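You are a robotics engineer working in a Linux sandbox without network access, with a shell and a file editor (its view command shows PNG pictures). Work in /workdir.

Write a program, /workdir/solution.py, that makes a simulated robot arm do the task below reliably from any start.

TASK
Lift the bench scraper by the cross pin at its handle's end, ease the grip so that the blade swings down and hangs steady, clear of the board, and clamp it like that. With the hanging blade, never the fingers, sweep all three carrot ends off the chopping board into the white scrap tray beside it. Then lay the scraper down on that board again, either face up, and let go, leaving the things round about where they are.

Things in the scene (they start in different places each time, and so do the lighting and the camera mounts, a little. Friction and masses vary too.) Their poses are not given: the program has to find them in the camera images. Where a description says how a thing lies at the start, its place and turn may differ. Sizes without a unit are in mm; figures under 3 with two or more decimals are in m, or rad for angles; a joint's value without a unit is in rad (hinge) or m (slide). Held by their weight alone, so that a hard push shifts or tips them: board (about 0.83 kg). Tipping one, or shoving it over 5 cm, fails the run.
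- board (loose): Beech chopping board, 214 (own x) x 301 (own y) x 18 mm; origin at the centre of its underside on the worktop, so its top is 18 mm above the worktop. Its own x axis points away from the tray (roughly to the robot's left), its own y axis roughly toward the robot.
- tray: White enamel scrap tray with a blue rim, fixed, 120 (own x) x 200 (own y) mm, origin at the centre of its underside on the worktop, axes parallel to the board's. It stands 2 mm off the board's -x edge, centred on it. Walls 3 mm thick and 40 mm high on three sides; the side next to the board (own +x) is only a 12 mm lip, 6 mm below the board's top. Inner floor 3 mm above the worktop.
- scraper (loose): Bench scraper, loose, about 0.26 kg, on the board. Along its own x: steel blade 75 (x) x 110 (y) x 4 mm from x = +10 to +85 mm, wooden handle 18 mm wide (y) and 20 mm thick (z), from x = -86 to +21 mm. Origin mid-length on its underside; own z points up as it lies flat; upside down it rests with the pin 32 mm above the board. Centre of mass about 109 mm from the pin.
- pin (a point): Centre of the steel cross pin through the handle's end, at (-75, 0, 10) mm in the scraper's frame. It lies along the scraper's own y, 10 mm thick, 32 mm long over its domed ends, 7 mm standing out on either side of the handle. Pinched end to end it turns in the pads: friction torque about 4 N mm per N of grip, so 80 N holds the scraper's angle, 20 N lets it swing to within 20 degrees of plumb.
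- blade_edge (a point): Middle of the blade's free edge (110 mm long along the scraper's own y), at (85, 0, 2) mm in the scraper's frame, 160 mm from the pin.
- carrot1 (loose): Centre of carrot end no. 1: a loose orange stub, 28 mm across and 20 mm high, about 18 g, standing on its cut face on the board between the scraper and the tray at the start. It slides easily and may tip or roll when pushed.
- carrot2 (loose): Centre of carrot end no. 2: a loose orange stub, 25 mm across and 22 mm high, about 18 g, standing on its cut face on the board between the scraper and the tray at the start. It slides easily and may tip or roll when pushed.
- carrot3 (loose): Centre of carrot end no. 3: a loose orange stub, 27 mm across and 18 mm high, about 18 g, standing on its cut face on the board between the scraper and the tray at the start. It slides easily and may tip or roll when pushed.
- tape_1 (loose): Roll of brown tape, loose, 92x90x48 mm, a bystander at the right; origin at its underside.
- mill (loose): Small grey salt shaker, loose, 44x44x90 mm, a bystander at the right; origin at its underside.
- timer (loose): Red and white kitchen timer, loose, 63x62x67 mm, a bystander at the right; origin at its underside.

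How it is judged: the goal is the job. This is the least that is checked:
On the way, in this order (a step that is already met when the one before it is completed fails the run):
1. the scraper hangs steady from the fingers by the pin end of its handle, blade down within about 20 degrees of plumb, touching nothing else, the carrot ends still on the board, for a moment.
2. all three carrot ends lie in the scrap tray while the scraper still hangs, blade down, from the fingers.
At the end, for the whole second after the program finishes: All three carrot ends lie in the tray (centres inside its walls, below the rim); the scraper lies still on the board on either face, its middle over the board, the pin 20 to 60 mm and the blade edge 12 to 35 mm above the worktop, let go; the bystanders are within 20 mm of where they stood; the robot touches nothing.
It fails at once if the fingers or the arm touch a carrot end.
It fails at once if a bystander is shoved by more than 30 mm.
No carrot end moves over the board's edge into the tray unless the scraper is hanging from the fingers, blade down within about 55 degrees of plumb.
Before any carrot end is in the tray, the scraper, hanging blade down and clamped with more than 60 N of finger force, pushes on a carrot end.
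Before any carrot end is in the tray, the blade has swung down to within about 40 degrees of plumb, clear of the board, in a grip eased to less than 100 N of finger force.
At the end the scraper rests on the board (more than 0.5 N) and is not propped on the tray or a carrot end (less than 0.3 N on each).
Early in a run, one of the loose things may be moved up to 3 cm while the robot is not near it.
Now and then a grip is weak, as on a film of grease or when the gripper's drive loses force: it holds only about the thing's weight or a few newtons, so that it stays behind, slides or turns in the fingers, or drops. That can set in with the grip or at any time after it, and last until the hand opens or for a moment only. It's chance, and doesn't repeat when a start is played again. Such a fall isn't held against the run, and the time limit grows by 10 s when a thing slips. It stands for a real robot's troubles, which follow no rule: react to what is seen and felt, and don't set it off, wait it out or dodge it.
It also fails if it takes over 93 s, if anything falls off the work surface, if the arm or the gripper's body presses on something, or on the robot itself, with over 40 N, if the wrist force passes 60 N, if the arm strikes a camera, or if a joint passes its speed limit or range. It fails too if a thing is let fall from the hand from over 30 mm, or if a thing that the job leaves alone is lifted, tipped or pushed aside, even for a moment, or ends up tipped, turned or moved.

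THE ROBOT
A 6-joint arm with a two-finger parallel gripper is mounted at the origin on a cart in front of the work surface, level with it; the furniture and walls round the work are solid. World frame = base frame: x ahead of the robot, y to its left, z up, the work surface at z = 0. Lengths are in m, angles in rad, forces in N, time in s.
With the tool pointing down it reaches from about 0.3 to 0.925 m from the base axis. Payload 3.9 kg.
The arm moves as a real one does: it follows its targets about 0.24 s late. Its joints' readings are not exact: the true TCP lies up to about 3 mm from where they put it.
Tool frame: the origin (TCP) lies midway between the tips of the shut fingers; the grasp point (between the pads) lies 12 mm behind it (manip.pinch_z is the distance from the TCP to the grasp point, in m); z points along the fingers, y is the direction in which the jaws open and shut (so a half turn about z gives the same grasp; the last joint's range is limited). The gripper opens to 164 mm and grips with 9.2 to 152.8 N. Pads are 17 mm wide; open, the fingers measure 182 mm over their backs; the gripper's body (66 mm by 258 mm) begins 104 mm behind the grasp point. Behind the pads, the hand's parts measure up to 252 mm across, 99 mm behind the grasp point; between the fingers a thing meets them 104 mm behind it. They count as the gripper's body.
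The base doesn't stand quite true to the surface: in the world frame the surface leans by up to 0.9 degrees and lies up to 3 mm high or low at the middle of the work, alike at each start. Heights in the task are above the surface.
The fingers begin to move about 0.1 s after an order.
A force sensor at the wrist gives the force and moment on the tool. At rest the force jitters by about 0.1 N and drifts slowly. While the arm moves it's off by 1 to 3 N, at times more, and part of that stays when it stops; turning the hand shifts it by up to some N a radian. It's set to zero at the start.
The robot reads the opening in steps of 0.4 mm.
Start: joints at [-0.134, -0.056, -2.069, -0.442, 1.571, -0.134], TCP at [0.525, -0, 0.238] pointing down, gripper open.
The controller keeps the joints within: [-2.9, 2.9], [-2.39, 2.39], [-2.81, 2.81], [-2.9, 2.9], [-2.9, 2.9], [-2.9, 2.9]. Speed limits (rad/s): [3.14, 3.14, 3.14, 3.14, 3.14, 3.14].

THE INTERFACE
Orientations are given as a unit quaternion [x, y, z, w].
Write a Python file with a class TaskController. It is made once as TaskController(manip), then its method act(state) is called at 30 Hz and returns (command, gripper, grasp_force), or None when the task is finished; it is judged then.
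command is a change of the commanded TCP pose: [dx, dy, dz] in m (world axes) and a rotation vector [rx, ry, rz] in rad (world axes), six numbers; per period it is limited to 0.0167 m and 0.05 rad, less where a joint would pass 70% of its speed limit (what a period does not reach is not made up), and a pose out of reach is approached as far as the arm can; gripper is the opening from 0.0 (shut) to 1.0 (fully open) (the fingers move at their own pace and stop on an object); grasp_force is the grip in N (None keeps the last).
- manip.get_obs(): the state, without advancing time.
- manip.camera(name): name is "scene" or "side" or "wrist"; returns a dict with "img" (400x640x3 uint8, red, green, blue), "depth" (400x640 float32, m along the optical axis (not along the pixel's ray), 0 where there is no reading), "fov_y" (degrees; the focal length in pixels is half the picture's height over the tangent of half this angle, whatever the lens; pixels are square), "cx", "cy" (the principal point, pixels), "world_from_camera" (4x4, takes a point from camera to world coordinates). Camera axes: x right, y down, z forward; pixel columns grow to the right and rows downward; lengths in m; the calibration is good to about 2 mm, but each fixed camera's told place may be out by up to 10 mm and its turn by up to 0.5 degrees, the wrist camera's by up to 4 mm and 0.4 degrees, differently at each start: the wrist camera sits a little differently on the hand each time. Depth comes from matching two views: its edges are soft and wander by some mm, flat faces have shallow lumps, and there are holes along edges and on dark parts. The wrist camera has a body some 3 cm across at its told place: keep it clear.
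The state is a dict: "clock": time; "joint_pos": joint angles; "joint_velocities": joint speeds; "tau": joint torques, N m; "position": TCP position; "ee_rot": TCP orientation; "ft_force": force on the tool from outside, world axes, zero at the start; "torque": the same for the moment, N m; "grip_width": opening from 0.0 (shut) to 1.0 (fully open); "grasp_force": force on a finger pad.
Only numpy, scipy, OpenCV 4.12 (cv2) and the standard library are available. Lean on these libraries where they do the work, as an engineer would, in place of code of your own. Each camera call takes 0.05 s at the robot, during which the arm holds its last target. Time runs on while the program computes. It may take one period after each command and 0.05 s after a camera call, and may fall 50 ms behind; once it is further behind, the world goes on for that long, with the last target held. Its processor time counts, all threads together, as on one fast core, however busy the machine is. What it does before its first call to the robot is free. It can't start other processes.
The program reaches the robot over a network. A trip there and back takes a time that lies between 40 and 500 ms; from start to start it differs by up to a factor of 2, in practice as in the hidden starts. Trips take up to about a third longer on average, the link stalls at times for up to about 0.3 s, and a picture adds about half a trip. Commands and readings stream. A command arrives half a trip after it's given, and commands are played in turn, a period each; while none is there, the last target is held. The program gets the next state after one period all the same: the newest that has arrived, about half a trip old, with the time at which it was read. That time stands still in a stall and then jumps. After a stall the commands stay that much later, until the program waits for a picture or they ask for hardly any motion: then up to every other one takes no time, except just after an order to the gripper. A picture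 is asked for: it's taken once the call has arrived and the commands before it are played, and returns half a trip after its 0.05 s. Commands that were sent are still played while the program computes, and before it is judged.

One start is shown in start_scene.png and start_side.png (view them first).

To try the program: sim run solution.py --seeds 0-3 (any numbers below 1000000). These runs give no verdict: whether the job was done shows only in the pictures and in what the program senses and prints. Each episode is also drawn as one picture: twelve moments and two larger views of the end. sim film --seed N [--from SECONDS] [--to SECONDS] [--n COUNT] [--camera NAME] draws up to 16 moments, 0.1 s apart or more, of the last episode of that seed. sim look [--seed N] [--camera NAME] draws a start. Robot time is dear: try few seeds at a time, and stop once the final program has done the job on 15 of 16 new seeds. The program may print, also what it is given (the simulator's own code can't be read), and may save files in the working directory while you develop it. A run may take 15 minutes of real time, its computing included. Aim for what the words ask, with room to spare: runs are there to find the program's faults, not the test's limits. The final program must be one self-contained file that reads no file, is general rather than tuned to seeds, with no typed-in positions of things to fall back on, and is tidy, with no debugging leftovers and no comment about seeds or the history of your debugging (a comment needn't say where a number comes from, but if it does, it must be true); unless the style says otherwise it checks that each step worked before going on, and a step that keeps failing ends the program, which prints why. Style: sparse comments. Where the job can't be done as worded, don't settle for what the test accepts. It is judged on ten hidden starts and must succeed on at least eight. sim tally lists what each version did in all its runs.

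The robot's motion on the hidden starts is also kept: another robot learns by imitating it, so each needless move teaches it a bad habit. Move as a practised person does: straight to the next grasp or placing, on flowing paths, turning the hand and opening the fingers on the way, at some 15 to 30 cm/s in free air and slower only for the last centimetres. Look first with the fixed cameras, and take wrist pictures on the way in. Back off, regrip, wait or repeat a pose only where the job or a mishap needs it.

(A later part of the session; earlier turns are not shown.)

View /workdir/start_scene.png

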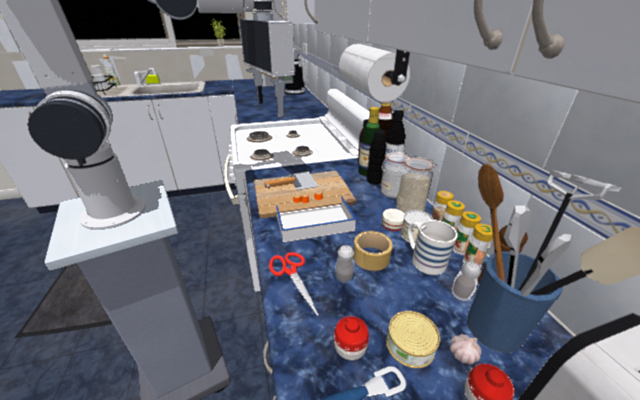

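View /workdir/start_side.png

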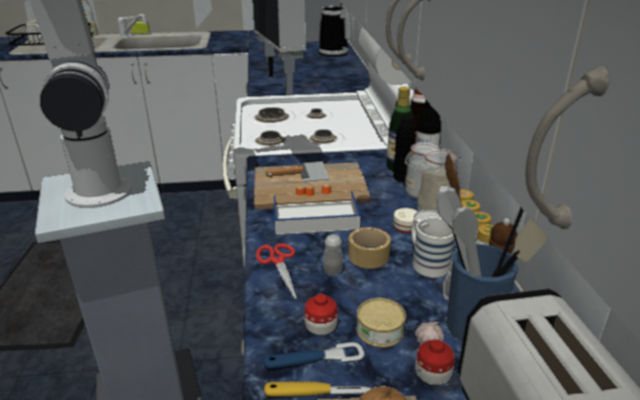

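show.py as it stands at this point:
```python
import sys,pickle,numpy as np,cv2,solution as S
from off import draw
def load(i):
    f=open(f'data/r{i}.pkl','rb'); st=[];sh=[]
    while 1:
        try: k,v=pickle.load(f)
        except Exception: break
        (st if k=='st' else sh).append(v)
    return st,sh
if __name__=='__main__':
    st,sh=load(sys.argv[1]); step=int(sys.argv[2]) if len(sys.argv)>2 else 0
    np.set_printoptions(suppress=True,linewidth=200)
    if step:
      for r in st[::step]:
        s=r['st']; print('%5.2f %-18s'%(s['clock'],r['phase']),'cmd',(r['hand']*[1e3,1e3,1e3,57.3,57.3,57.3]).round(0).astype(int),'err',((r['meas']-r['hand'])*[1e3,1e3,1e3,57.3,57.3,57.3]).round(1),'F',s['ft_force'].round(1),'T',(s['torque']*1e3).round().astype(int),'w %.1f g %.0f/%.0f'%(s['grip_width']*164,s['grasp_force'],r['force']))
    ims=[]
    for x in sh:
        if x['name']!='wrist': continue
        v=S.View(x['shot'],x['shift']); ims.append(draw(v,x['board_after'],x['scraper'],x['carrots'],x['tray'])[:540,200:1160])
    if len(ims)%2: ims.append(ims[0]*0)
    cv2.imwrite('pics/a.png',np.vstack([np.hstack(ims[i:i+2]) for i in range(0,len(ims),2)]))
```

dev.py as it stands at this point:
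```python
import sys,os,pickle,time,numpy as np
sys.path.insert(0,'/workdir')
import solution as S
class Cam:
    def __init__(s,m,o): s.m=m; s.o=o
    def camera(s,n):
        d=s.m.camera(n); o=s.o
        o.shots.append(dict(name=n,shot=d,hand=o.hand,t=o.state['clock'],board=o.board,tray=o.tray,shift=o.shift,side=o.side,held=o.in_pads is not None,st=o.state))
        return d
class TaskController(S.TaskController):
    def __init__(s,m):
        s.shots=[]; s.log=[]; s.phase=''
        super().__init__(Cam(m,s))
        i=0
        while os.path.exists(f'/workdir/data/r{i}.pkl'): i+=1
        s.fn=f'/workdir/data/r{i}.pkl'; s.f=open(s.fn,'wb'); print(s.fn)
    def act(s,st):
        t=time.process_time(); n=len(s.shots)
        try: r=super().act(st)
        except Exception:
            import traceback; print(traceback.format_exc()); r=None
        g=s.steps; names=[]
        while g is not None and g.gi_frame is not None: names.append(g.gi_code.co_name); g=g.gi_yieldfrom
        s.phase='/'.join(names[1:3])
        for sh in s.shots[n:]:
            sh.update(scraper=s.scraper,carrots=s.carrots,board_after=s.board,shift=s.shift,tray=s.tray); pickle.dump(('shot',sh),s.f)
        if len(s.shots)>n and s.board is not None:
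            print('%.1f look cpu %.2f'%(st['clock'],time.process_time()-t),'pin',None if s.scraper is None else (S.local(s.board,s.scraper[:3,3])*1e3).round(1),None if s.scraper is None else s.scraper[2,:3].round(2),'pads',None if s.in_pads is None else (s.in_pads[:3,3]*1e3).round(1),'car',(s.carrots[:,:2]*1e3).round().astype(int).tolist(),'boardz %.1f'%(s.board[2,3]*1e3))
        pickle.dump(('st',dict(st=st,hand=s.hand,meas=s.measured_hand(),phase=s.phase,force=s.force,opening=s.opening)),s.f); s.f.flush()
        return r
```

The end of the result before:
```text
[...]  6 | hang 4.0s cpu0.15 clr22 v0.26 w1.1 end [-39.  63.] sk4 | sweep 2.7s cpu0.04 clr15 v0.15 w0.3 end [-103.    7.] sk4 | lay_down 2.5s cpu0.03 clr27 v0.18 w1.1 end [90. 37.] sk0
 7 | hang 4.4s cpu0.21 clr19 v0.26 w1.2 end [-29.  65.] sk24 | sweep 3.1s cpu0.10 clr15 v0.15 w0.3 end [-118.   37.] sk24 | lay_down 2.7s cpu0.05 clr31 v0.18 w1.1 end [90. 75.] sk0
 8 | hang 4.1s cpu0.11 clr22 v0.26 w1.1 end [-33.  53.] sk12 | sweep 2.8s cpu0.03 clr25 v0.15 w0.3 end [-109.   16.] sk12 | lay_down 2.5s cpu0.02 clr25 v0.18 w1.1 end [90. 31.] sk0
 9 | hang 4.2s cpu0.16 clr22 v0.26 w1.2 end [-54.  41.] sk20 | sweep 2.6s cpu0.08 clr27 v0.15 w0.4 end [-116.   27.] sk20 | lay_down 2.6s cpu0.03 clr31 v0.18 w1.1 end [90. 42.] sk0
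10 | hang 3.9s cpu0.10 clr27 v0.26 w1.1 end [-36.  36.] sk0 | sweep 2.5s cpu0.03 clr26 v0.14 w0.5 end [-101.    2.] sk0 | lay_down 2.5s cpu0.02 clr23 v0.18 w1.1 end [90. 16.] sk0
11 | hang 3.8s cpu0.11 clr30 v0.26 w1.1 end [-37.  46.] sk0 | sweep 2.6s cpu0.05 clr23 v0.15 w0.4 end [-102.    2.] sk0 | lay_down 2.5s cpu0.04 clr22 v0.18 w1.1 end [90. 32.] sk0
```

```bash
cd /workdir; sed -i "s/        while os.path.exists(f'\/workdir\/data\/r{i}.pkl'): i+=1/        while True:\n            try: s.f=open(f'\/workdir\/data\/r{i}.pkl','xb'); break\n            except FileExistsError: i+=1/; s/; s.f=open(s.fn,'wb')//" dev.py; sim run dev.py --seeds 4-7
```

```text
seed 4: ran (17.0 s, 0.17 s of it while the program computed)
  peaks (forces smoothed over 0.04 s; joint_speed as a share of its limit): {'wrist_N': 5.04, 'joint_speed': 0.34}
  printed:
    /workdir/data/r4.pkl
    0.0 look cpu 0.57 pin [77.  98.8  9.6] [ 0.01 -0.01  1.  ] pads None car [[-74, 4], [-60, -35], [-56, 42]] boardz 17.9
    2.0 look cpu 0.21 pin [ 75.9 101.   10.2] [ 0.01 -0.    1.  ] pads None car [[-72, 7], [-58, -33], [-54, 42]] boardz 17.2
    8.0 look cpu 0.12 pin [-33.7  51.7 199.5] [-0.99 -0.01 -0.11] pads [ 0.8 -0.1  0. ] car [[-76, 5], [-60, -34], [-58, 42]] boardz 17.2
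    11.0 look cpu 0.18 pin [-106.6    2.2  190.3] [-1.    0.   -0.02] pads [ 0.9 -0.3  0.2] car [[-130, -34], [-121, 43], [-128, 7]] boardz 17.2
    finished: 3 carrot ends seen in the tray, the scraper lies on the board
    15.1 look cpu 0.24 pin [89.6 32.7 10.1] [-0.    0.01  1.  ] pads None car [[-130, -34], [-121, 43], [-128, 7]] boardz 17.2
seed 5: ran (17.02 s, 0.08 s of it while the program computed)
  peaks (forces smoothed over 0.04 s; joint_speed as a share of its limit): {'wrist_N': 3.95, 'joint_speed': 0.36}
  printed:
    /workdir/data/r2.pkl
    0.0 look cpu 0.56 pin [70.9 98.1  9. ] [0.02 0.01 1.  ] pads None car [[-86, -28], [-75, 7], [-76, 36]] boardz 17.0
    2.0 look cpu 0.22 pin [71.  99.5 10.5] [ 0.01 -0.    1.  ] pads None car [[-83, -27], [-73, 14], [-72, 41]] boardz 16.6
    8.1 look cpu 0.12 pin [-52.6  51.1 199.7] [-0.99  0.01 -0.11] pads [ 0.4 -0.1  0.1] car [[-87, -28], [-74, 7], [-76, 38]] boardz 16.6
    11.0 look cpu 0.11 pin [-107.5    5.6  189.9] [-1.    0.01 -0.02] pads [ 0.9 -0.6  0.4] car [[-130, -30], [-130, 6], [-126, 37]] boardz 16.6
    finished: 3 carrot ends seen in the tray, the scraper lies on the board
    15.1 look cpu 0.16 pin [89.2 21.4  9.9] [ 0. -0.  1.] pads None car [[-130, -30], [-130, 6], [-126, 37]] boardz 16.6
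seed 6: ran (17.55 s, 0.07 s of it while the program computed)
  peaks (forces smoothed over 0.04 s; joint_speed as a share of its limit): {'wrist_N': 4.41, 'joint_speed': 0.35}
  printed:
    /workdir/data/r3.pkl
    0.0 look cpu 0.44 pin [75.5 94.7 10. ] [ 0.01 -0.01  1.  ] pads None car [[-64, 36], [-60, 5], [-78, -31]] boardz 16.7
    1.9 look cpu 0.19 pin [ 75.1 100.4  10.1] [ 0.   -0.01  1.  ] pads None car [[-59, 6], [-62, 36], [-75, -28]] boardz 16.2
    8.4 look cpu 0.15 pin [-38.2  67.6 199.7] [-0.99 -0.   -0.13] pads [ 0.4 -0.   0.2] car [[-62, 6], [-62, 36], [-78, -30]] boardz 16.2
    11.4 look cpu 0.12 pin [-108.6   12.   190.8] [-1.    0.01 -0.02] pads [ 0.8 -0.2  0.4] car [[-129, 35], [-128, -27], [-131, 8]] boardz 16.2
    finished: 3 carrot ends seen in the tray, the scraper lies on the board
    15.6 look cpu 0.24 pin [89.6 42.3 10.2] [-0.    0.01  1.  ] pads None car [[-129, 35], [-128, -27], [-131, 8]] boardz 16.2
seed 7: ran (17.74 s, 0.11 s of it while the program computed)
  peaks (forces smoothed over 0.04 s; joint_speed as a share of its limit): {'wrist_N': 5.83, 'joint_speed': 0.34}
  printed:
    /workdir/data/r1.pkl
    0.0 look cpu 0.51 pin [ 40.4 126.1   9.4] [ 0.01 -0.01  1.  ] pads None car [[-62, -36], [-80, -1], [-57, 40]] boardz 19.3
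    1.9 look cpu 0.19 pin [ 40.9 128.   10. ] [ 0. -0.  1.] pads None car [[-61, -34], [-78, 0], [-55, 40]] boardz 17.7
    8.4 look cpu 0.13 pin [-30.6  63.5 199.3] [-1.  -0.  -0.1] pads [0.6 0.2 0.5] car [[-64, -36], [-57, 39], [-81, -1]] boardz 17.7
    9.1 s: the clamp has gone slack
    9.6 look cpu 0.16 pin [-31.6  53.4 197. ] [-0.99 -0.05  0.11] pads [3.6 0.2 1.4] car [[-65, -36], [-57, 39], [-82, -1]] boardz 17.7
    13.9 look cpu 0.20 pin [137.   74.1   9.7] [0. 0. 1.] pads None car [[-65, -36], [-57, 39], [-82, -1]] boardz 17.7
    giving up: there is no room for the hand
seed 4 drawn, picture: /workdir/pics/film_17_4.png
seed 5 drawn, picture: /workdir/pics/film_17_5.png
seed 6 drawn, picture: /workdir/pics/film_17_6.png
seed 7 drawn, picture: /workdir/pics/film_17_7.png
4 run
```

```bash
cd /workdir; python3 show.py 1 3 | awk '$1>7.5' | cut -c1-200 | head -70; cp pics/a.png pics/b.png; python3 show.py 4
```

View /workdir/pics/b.png

View /workdir/pics/a.png

```text
 7.58 hang/follow        cmd [ 525 -185  218 -132   50    0] err [-3.7  3.8 -1.1  0.8 -3.2 -0.1] F [-0.4 -1.2 -3.5] T [-1828  1585   -72] w 30.6 g 10/10
 7.67 hang/follow        cmd [ 525 -185  218 -132   50    0] err [-1.9  1.7 -0.6  0.4 -1.6 -0.1] F [-0.4 -0.2 -3.6] T [-1810  1629   -54] w 30.6 g 10/10
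 7.78 hang/follow        cmd [ 525 -185  218 -132   50    0] err [-0.7  0.7 -0.1  0.2 -0.7 -0. ] F [-0.2 -0.7 -3.2] T [-1794  1658   -39] w 30.6 g 10/10
 7.88 hang/pause         cmd [ 525 -185  218 -132   50    0] err [-0.2  0.3  0.2  0.1 -0.3  0. ] F [-0.4 -0.7 -2.7] T [-1807  1681   -19] w 30.6 g 10/10
 7.97 hang/pause         cmd [ 525 -185  218 -132   50    0] err [ 0.   0.1  0.2  0.  -0.2  0. ] F [-0.8 -0.6 -2.7] T [-1803  1696   -23] w 30.6 g 10/10
 8.07 hang/pause         cmd [ 525 -185  218 -132   50    0] err [ 0.1  0.1  0.2  0.  -0.1  0. ] F [-0.5 -0.6 -3. ] T [-1813  1690   -28] w 30.6 g 10/10
 8.18 hang/pause         cmd [ 525 -185  218 -132   50    0] err [ 0.1  0.   0.2  0.  -0.1  0. ] F [-0.5 -0.6 -3.3] T [-1797  1673   -42] w 30.6 g 10/130
 8.28 hang/pause         cmd [ 525 -185  218 -132   50    0] err [ 0.2  0.   0.2  0.  -0.   0. ] F [-0.5 -0.8 -3.4] T [-1780  1664   -41] w 30.6 g 10/130
 8.38 hang/pause         cmd [ 525 -185  218 -132   50    0] err [ 0.2  0.   0.2  0.  -0.  -0. ] F [-0.5 -0.8 -3.5] T [-1795  1673   -40] w 30.6 g 10/130
 8.89 sweep/follow       cmd [ 525 -185  218 -132   50    0] err [-0.2  0.1  0.1 -0.   0.  -0. ] F [-0.5 -0.9 -3.1] T [-1822  1708   -31] w 28.2 g 130/130
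 8.97 sweep/follow       cmd [ 529 -186  218 -132   50    0] err [-4.   1.4 -0.2 -0.2  0.3 -0. ] F [-0.3 -0.9 -3.1] T [-1813  1702   -35] w 28.2 g 130/130
 9.09 recover/pause      cmd [ 535 -188  218 -132   49    0] err [-10.3   3.3  -0.6  -0.6   0.8  -0.1] F [-0.3 -0.6 -3.3] T [-1757  1657   -13] w 29.0 g 43/130
 9.18 recover/pause      cmd [ 535 -188  218 -132   49    0] err [-10.3   3.3  -0.6  -0.6   0.8  -0.1] F [-0.2 -0.7 -3.3] T [-1789  1654   -35] w 30.2 g 24/130
 9.29 recover/pause      cmd [ 535 -188  218 -132   49    0] err [-10.3   3.3  -0.7  -0.6   0.8  -0.1] F [-0.9 -1.  -2.7] T [-1813  1755    10] w 28.6 g 131/130
 9.39 recover/pause      cmd [ 535 -188  218 -132   49    0] err [-9.5  3.2 -1.4 -0.6  0.8 -0.2] F [-2.1  0.1 -3.9] T [-1765  1832   106] w 27.8 g 130/130
 9.49 recover/pause      cmd [ 535 -188  218 -132   49    0] err [-5.5  1.7 -0.7 -0.3  0.5 -0.1] F [-0.4 -0.8 -2.3] T [-1771  1558   -77] w 27.8 g 130/130
 9.60 recover/lay_down   cmd [ 535 -188  218 -132   49    0] err [-2.3  0.6 -0.2 -0.2  0.2 -0.1] F [-0.3  0.2 -2.4] T [-1756  1567   -55] w 27.8 g 130/130
10.12 recover/lay_down   cmd [ 535 -187  218 -131   49    1] err [ 0.5 -1.1  0.6 -1.   0.1 -0.1] F [-0.5 -0.4 -2.7] T [-1769  1599   -26] w 27.8 g 130/130
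10.22 recover/lay_down   cmd [ 533 -182  216 -127   48    1] err [ 1.9 -5.6  2.5 -4.7  0.8 -0.5] F [-0.6 -0.5 -3. ] T [-1769  1610   -25] w 27.8 g 130/130
10.33 recover/lay_down   cmd [ 531 -175  212 -121   47    2] err [  4.4 -13.2   6.7 -10.8   1.8  -1.2] F [-0.5 -0.4 -3. ] T [-1775  1603   -33] w 27.8 g 130/130
10.43 recover/lay_down   cmd [ 528 -166  204 -115   46    2] err [  7.3 -22.   14.4 -16.9   2.8  -1.9] F [-0.6 -0.4 -3.1] T [-1765  1639    -1] w 27.8 g 130/130
10.53 recover/lay_down   cmd [ 526 -156  193 -110   45    3] err [  9.3 -31.4  25.7 -21.    4.   -2.3] F [-0.8 -1.  -2.3] T [-1773  1597   -31] w 27.8 g 130/130
10.63 recover/lay_down   cmd [ 528 -145  183 -109   42    3] err [  6.5 -41.3  34.3 -21.1   6.9  -2. ] F [-2.1 -0.9 -1.8] T [-1813  1566   -18] w 27.8 g 130/130
10.71 recover/lay_down   cmd [ 535 -130  177 -108   36    2] err [ -0.5 -53.1  38.6 -18.9  12.   -1.1] F [-2.6 -0.3 -2.2] T [-1851  1474   -27] w 27.8 g 130/130
10.82 recover/lay_down   cmd [ 542 -115  171 -108   30    1] err [ -9.5 -61.9  40.1 -13.8  17.3   0.3] F [-1.4 -0.5 -1.8] T [-1915  1268   -49] w 27.8 g 130/130
10.93 recover/lay_down   cmd [ 549 -100  163 -108   24    1] err [-18.8 -67.1  39.8  -8.   22.3   1.7] F [ 0.  -1.2 -3.6] T [-2036  1092   -52] w 27.8 g 130/130
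11.03 recover/lay_down   cmd [ 553  -88  154 -108   18    0] err [-23.9 -69.1  39.7  -4.2  26.1   2.4] F [-0.8  0.  -5.4] T [-2116  1295   166] w 27.8 g 130/130
11.12 recover/lay_down   cmd [ 551  -79  145 -108   15    0] err [-20.5 -68.1  42.   -2.   26.8   2.4] F [-1.3 -1.8 -4.4] T [-2053   805   -87] w 27.8 g 130/130
11.22 recover/lay_down   cmd [ 550  -70  134 -108   13    0] err [-16.1 -65.3  45.1  -0.7  24.8   1.7] F [-2.9 -2.3 -3.2] T [-1847   769     0] w 27.8 g 130/10
11.33 recover/lay_down   cmd [ 553  -59  122 -108   11    0] err [-12.1 -59.4  49.    0.1  20.2   0.8] F [ 0.2 -1.3  0.2] T [-1284   386   -22] w 27.8 g 130/10
11.37 recover/lay_down   cmd [ 557  -49  109 -108    9    0] err [-13.4 -64.6  59.9   0.2  20.1   0.5] F [-0.5  0.7 -1.4] T [-1157   286   -32] w 27.8 g 130/10
11.37 recover/lay_down   cmd [ 560  -40   95 -108    7    0] err [-16.2 -73.2  74.2   0.2  21.8   0.5] F [-0.5  0.7 -1.4] T [-1157   286   -32] w 27.8 g 130/10
11.62 recover/lay_down   cmd [ 562  -33   80 -108    6    0] err [-10.5 -50.3  69.2   0.3  11.6  -0.2] F [ 1.3  0.6 -0.1] T [-621  -21   -9] w 30.6 g 10/10
11.72 recover/lay_down   cmd [ 564  -28   64 -108    4    0] err [-12.1 -47.7  77.5   0.2  10.8  -0.1] F [-0.2  0.5 -1.5] T [-543   83    6] w 30.6 g 10/10
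11.83 recover/lay_down   cmd [ 565  -24   50 -108    3    0] err [-13.4 -47.7  87.3   0.1  11.   -0. ] F [-0.1 -1.2 -1.2] T [-594  145   11] w 30.6 g 10/10
11.93 recover/lay_down   cmd [ 566  -23   42 -108    2    0] err [-13.4 -46.2  91.6   0.   11.    0. ] F [ 0.3 -2.1  0.7] T [-635  161  -11] w 30.6 g 10/10
12.03 recover/lay_down   cmd [ 566  -22   37 -108    1    0] err [-11.7 -39.5  87.5  -0.   10.2   0. ] F [-0.6 -0.4 -0.7] T [-544  158   17] w 30.6 g 10/10
12.13 recover/lay_down   cmd [ 566  -21   33 -108    1    0] err [ -9.2 -31.7  80.5  -0.    9.1  -0. ] F [-0.   0.2  0.5] T [-428  129   14] w 30.6 g 10/10
12.22 recover/lay_down   cmd [ 566  -21   29 -108    0    0] err [ -6.8 -24.5  72.4   0.    8.   -0. ] F [ 0.8 -0.2  0.4] T [-372  110   27] w 30.6 g 10/10
12.30 recover/lay_down   cmd [ 566  -21   27 -108    0    0] err [ -5.  -19.1  63.9  -0.    7.   -0. ] F [ 0.3 -0.4 -0.5] T [-311   92   26] w 30.6 g 10/10
12.43 recover/lay_down   cmd [ 566  -21   26 -108    0    0] err [ -2.4 -10.7  44.6   0.    4.8  -0.1] F [-0.9 -0.6 -1.3] T [-234   86   33] w 30.6 g 10/10
12.53 recover/lay_down   cmd [ 566  -21   26 -108    0    0] err [-1.3 -6.5 31.6  0.   3.4 -0.1] F [-0.1 -0.7 -1.7] T [-186  119   35] w 30.6 g 10/10
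12.62 recover/lay_down   cmd [ 566  -21   26 -108    0    0] err [-0.7 -4.1 23.3  0.   2.5 -0.1] F [ 0.7 -0.3 -2.2] T [-147  111   34] w 30.6 g 10/10
12.73 let_go/wait_for    cmd [ 566  -21   26 -108    0    0] err [-0.3 -2.2 15.  -0.   1.5 -0. ] F [-0.3 -0.6 -1.3] T [-129  125   12] w 30.6 g 10/10
12.81 let_go/wait_for    cmd [ 566  -21   26 -108    0    0] err [-0.  -1.5 10.8 -0.   1.1 -0. ] F [-0.3 -0.9 -0.7] T [-121  115   35] w 30.6 g 10/10
12.93 let_go/wait_for    cmd [ 566  -21   26 -108    0    0] err [ 0.1 -0.8  5.7 -0.   0.5 -0. ] F [-0.8 -0.3 -0.7] T [-97 111  35] w 30.6 g 10/10
13.03 let_go/wait_for    cmd [ 566  -21   26 -108    0    0] err [ 0.  -0.3  2.6 -0.   0.2 -0. ] F [-0.3 -0.6 -0.8] T [-78  99  34] w 30.6 g 10/10
13.13 let_go/wait_for    cmd [ 566  -21   26 -108    0    0] err [ 0.4 -0.3  1.7 -0.   0.1  0.1] F [-2.6 -0.6  7. ] T [-34 661 -86] w 30.6 g 10/10
13.22 let_go/wait_for    cmd [ 566  -21   26 -108    0    0] err [ 0.1 -0.   0.8 -0.   0.   0. ] F [-0.6 -0.7 -0.2] T [-6 42 -5] w 36.6 g 0/10
13.32 let_go/move        cmd [ 566  -21   28 -108    0    0] err [ 0.  0. -1. -0.  0. -0.] F [ 0.1 -0.9 -0.1] T [-18  24  -7] w 46.2 g 0/10
13.43 let_go/move        cmd [ 566  -21   36 -108    0    0] err [-0.   0.  -9.6 -0.  -0.  -0. ] F [-0.2 -1.   0.2] T [-10  21  -5] w 47.7 g 0/10
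13.53 let_go/move        cmd [ 566  -21   53 -108    0    0] err [  0.   -0.  -26.6  -0.   -0.   -0. ] F [-0.1 -0.9  0.3] T [-28  34 -13] w 48.1 g 0/10
13.63 let_go/move        cmd [ 566  -21   72 -108    0    0] err [ -0.    0.1 -45.9   0.   -0.   -0. ] F [-0.2 -0.8  0.3] T [-28  20   1] w 48.1 g 0/10
13.73 let_go/move        cmd [ 566  -21   86 -108    0    0] err [ -0.   -0.  -59.7  -0.   -0.   -0. ] F [-0.3 -0.8  0.3] T [-20  29   0] w 48.1 g 0/10
13.83 let_go/move        cmd [ 566  -21   91 -108    0    0] err [ -0.1   0.  -64.4  -0.   -0.   -0. ] F [ 0.2 -0.8 -0.2] T [-46 -19   4] w 48.1 g 0/10
13.93 grasp/move         cmd [ 566  -21   91 -109    0    0] err [ -0.8   0.2 -61.5   0.   -0.   -0.1] F [-0.5 -0.4 -2.7] T [-10  51  -2] w 48.1 g 0/130
14.57 grasp/move         cmd [ 566  -21   89 -109    0    0] err [-0.   0.3  0.9  0.7 -0.   0. ] F [-0.4 -0.6 -0.2] T [-9 33 -3] w 48.1 g 0/130
14.68 grasp/move         cmd [ 566  -22   80 -111    0    0] err [-0.3  1.3 10.9  2.7 -0.   0.1] F [-0.6 -0.6 -0.4] T [-13  33  -9] w 48.1 g 0/130
14.77 grasp/move         cmd [ 567  -23   65 -113    0    0] err [-0.4  2.2 26.2  4.6 -0.   0.2] F [-0.2 -0.7 -0.3] T [ -6  17 -11] w 48.1 g 0/130
14.88 grasp/move         cmd [ 567  -23   50 -114    0    0] err [-0.4  2.5 41.5  5.2 -0.   0.2] F [-0.2 -0.9 -0.1] T [-20  17  -3] w 52.1 g 0/130
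14.97 grasp/move         cmd [ 567  -23   39 -114    0    0] err [-0.3  2.5 52.4  5.1 -0.   0.2] F [-0.7 -1.2  0.5] T [-7 59  7] w 57.3 g 0/130
15.07 grasp/move         cmd [ 567  -23   32 -114    0    0] err [ 1.1  2.3 55.5  4.2 -0.   0.3] F [ 0.5 -0.6  2.1] T [ 0 -3 -2] w 58.1 g 0/130
15.17 grasp/move         cmd [ 567  -23   29 -114    0    0] err [ 1.1  1.7 51.1  2.9 -0.   0.3] F [0.1 0.5 0.2] T [-13  29   0] w 58.1 g 0/130
15.22 grasp/move         cmd [ 567  -23   27 -114    0    0] err [ 1.   1.4 47.   2.2 -0.   0.2] F [ 0.6 -0.4  0.7] T [-28  39  -7] w 58.1 g 0/130
15.37 grasp/move         cmd [ 567  -23   26 -114    0    0] err [ 0.9  0.7 28.   0.8 -0.   0.1] F [ 0.7 -1.1  0. ] T [-26  11  -5] w 58.1 g 0/130
15.47 grasp/pause        cmd [ 567  -23   26 -114    0    0] err [ 0.6  0.5 17.   0.3 -0.1  0. ] F [-0.2  0.2 -1.3] T [-25  30 -10] w 58.1 g 0/130
15.57 grasp/wait_for     cmd [ 567  -23   26 -114    0    0] err [ 0.5  0.2 10.4  0.2 -0.1  0. ] F [-1.2 -0.9 -0.4] T [-22  18  -3] w 58.1 g 0/130
15.68 grasp/wait_for     cmd [ 567  -23   26 -114    0    0] err [ 0.4  0.1  5.8  0.1 -0.1  0. ] F [-0.5 -0.5 -0.5] T [-15  24  -5] w 58.1 g 0/130
15.76 grasp/wait_for     cmd [ 567  -23   26 -114    0    0] err [ 0.3 -0.   3.2  0.  -0.1  0. ] F [-0.3 -0.5 -0.5] T [-24  27  -7] w 58.1 g 0/130
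15.88 grasp/wait_for     cmd [ 567  -23   26 -114    0    0] err [ 0.3 -0.1  1.4  0.  -0.1  0. ] F [-0.3 -0.1  0. ] T [-16  29  -8] w 58.1 g 0/130
Traceback (most recent call last):
  File "/workdir/show.py", line 19, in <module>
    v=S.View(x['shot'],x['shift']); ims.append(draw(v,x['board_after'],x['scraper'],x['carrots'],x['tray'])[:540,200:1160])
                                               ~~~~^^^^^^^^^^^^^^^^^^^^^^^^^^^^^^^^^^^^^^^^^^^^^^^^^^^^^^^^
  File "/workdir/off.py", line 8, in draw
    pts(S.apply(board,S.grid(np.linspace(-.229,-.109,10),[-.0985,.0985],.022)),(0,255,255))
                      ^^^^^^
AttributeError: module 'solution' has no attribute 'grid'
Traceback (most recent call last):
  File "/workdir/show.py", line 19, in <module>
    v=S.View(x['shot'],x['shift']); ims.append(draw(v,x['board_after'],x['scraper'],x['carrots'],x['tray'])[:540,200:1160])
                                               ~~~~^^^^^^^^^^^^^^^^^^^^^^^^^^^^^^^^^^^^^^^^^^^^^^^^^^^^^^^^
  File "/workdir/off.py", line 8, in draw
    pts(S.apply(board,S.grid(np.linspace(-.229,-.109,10),[-.0985,.0985],.022)),(0,255,255))
                      ^^^^^^
AttributeError: module 'solution' has no attribute 'grid'
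```

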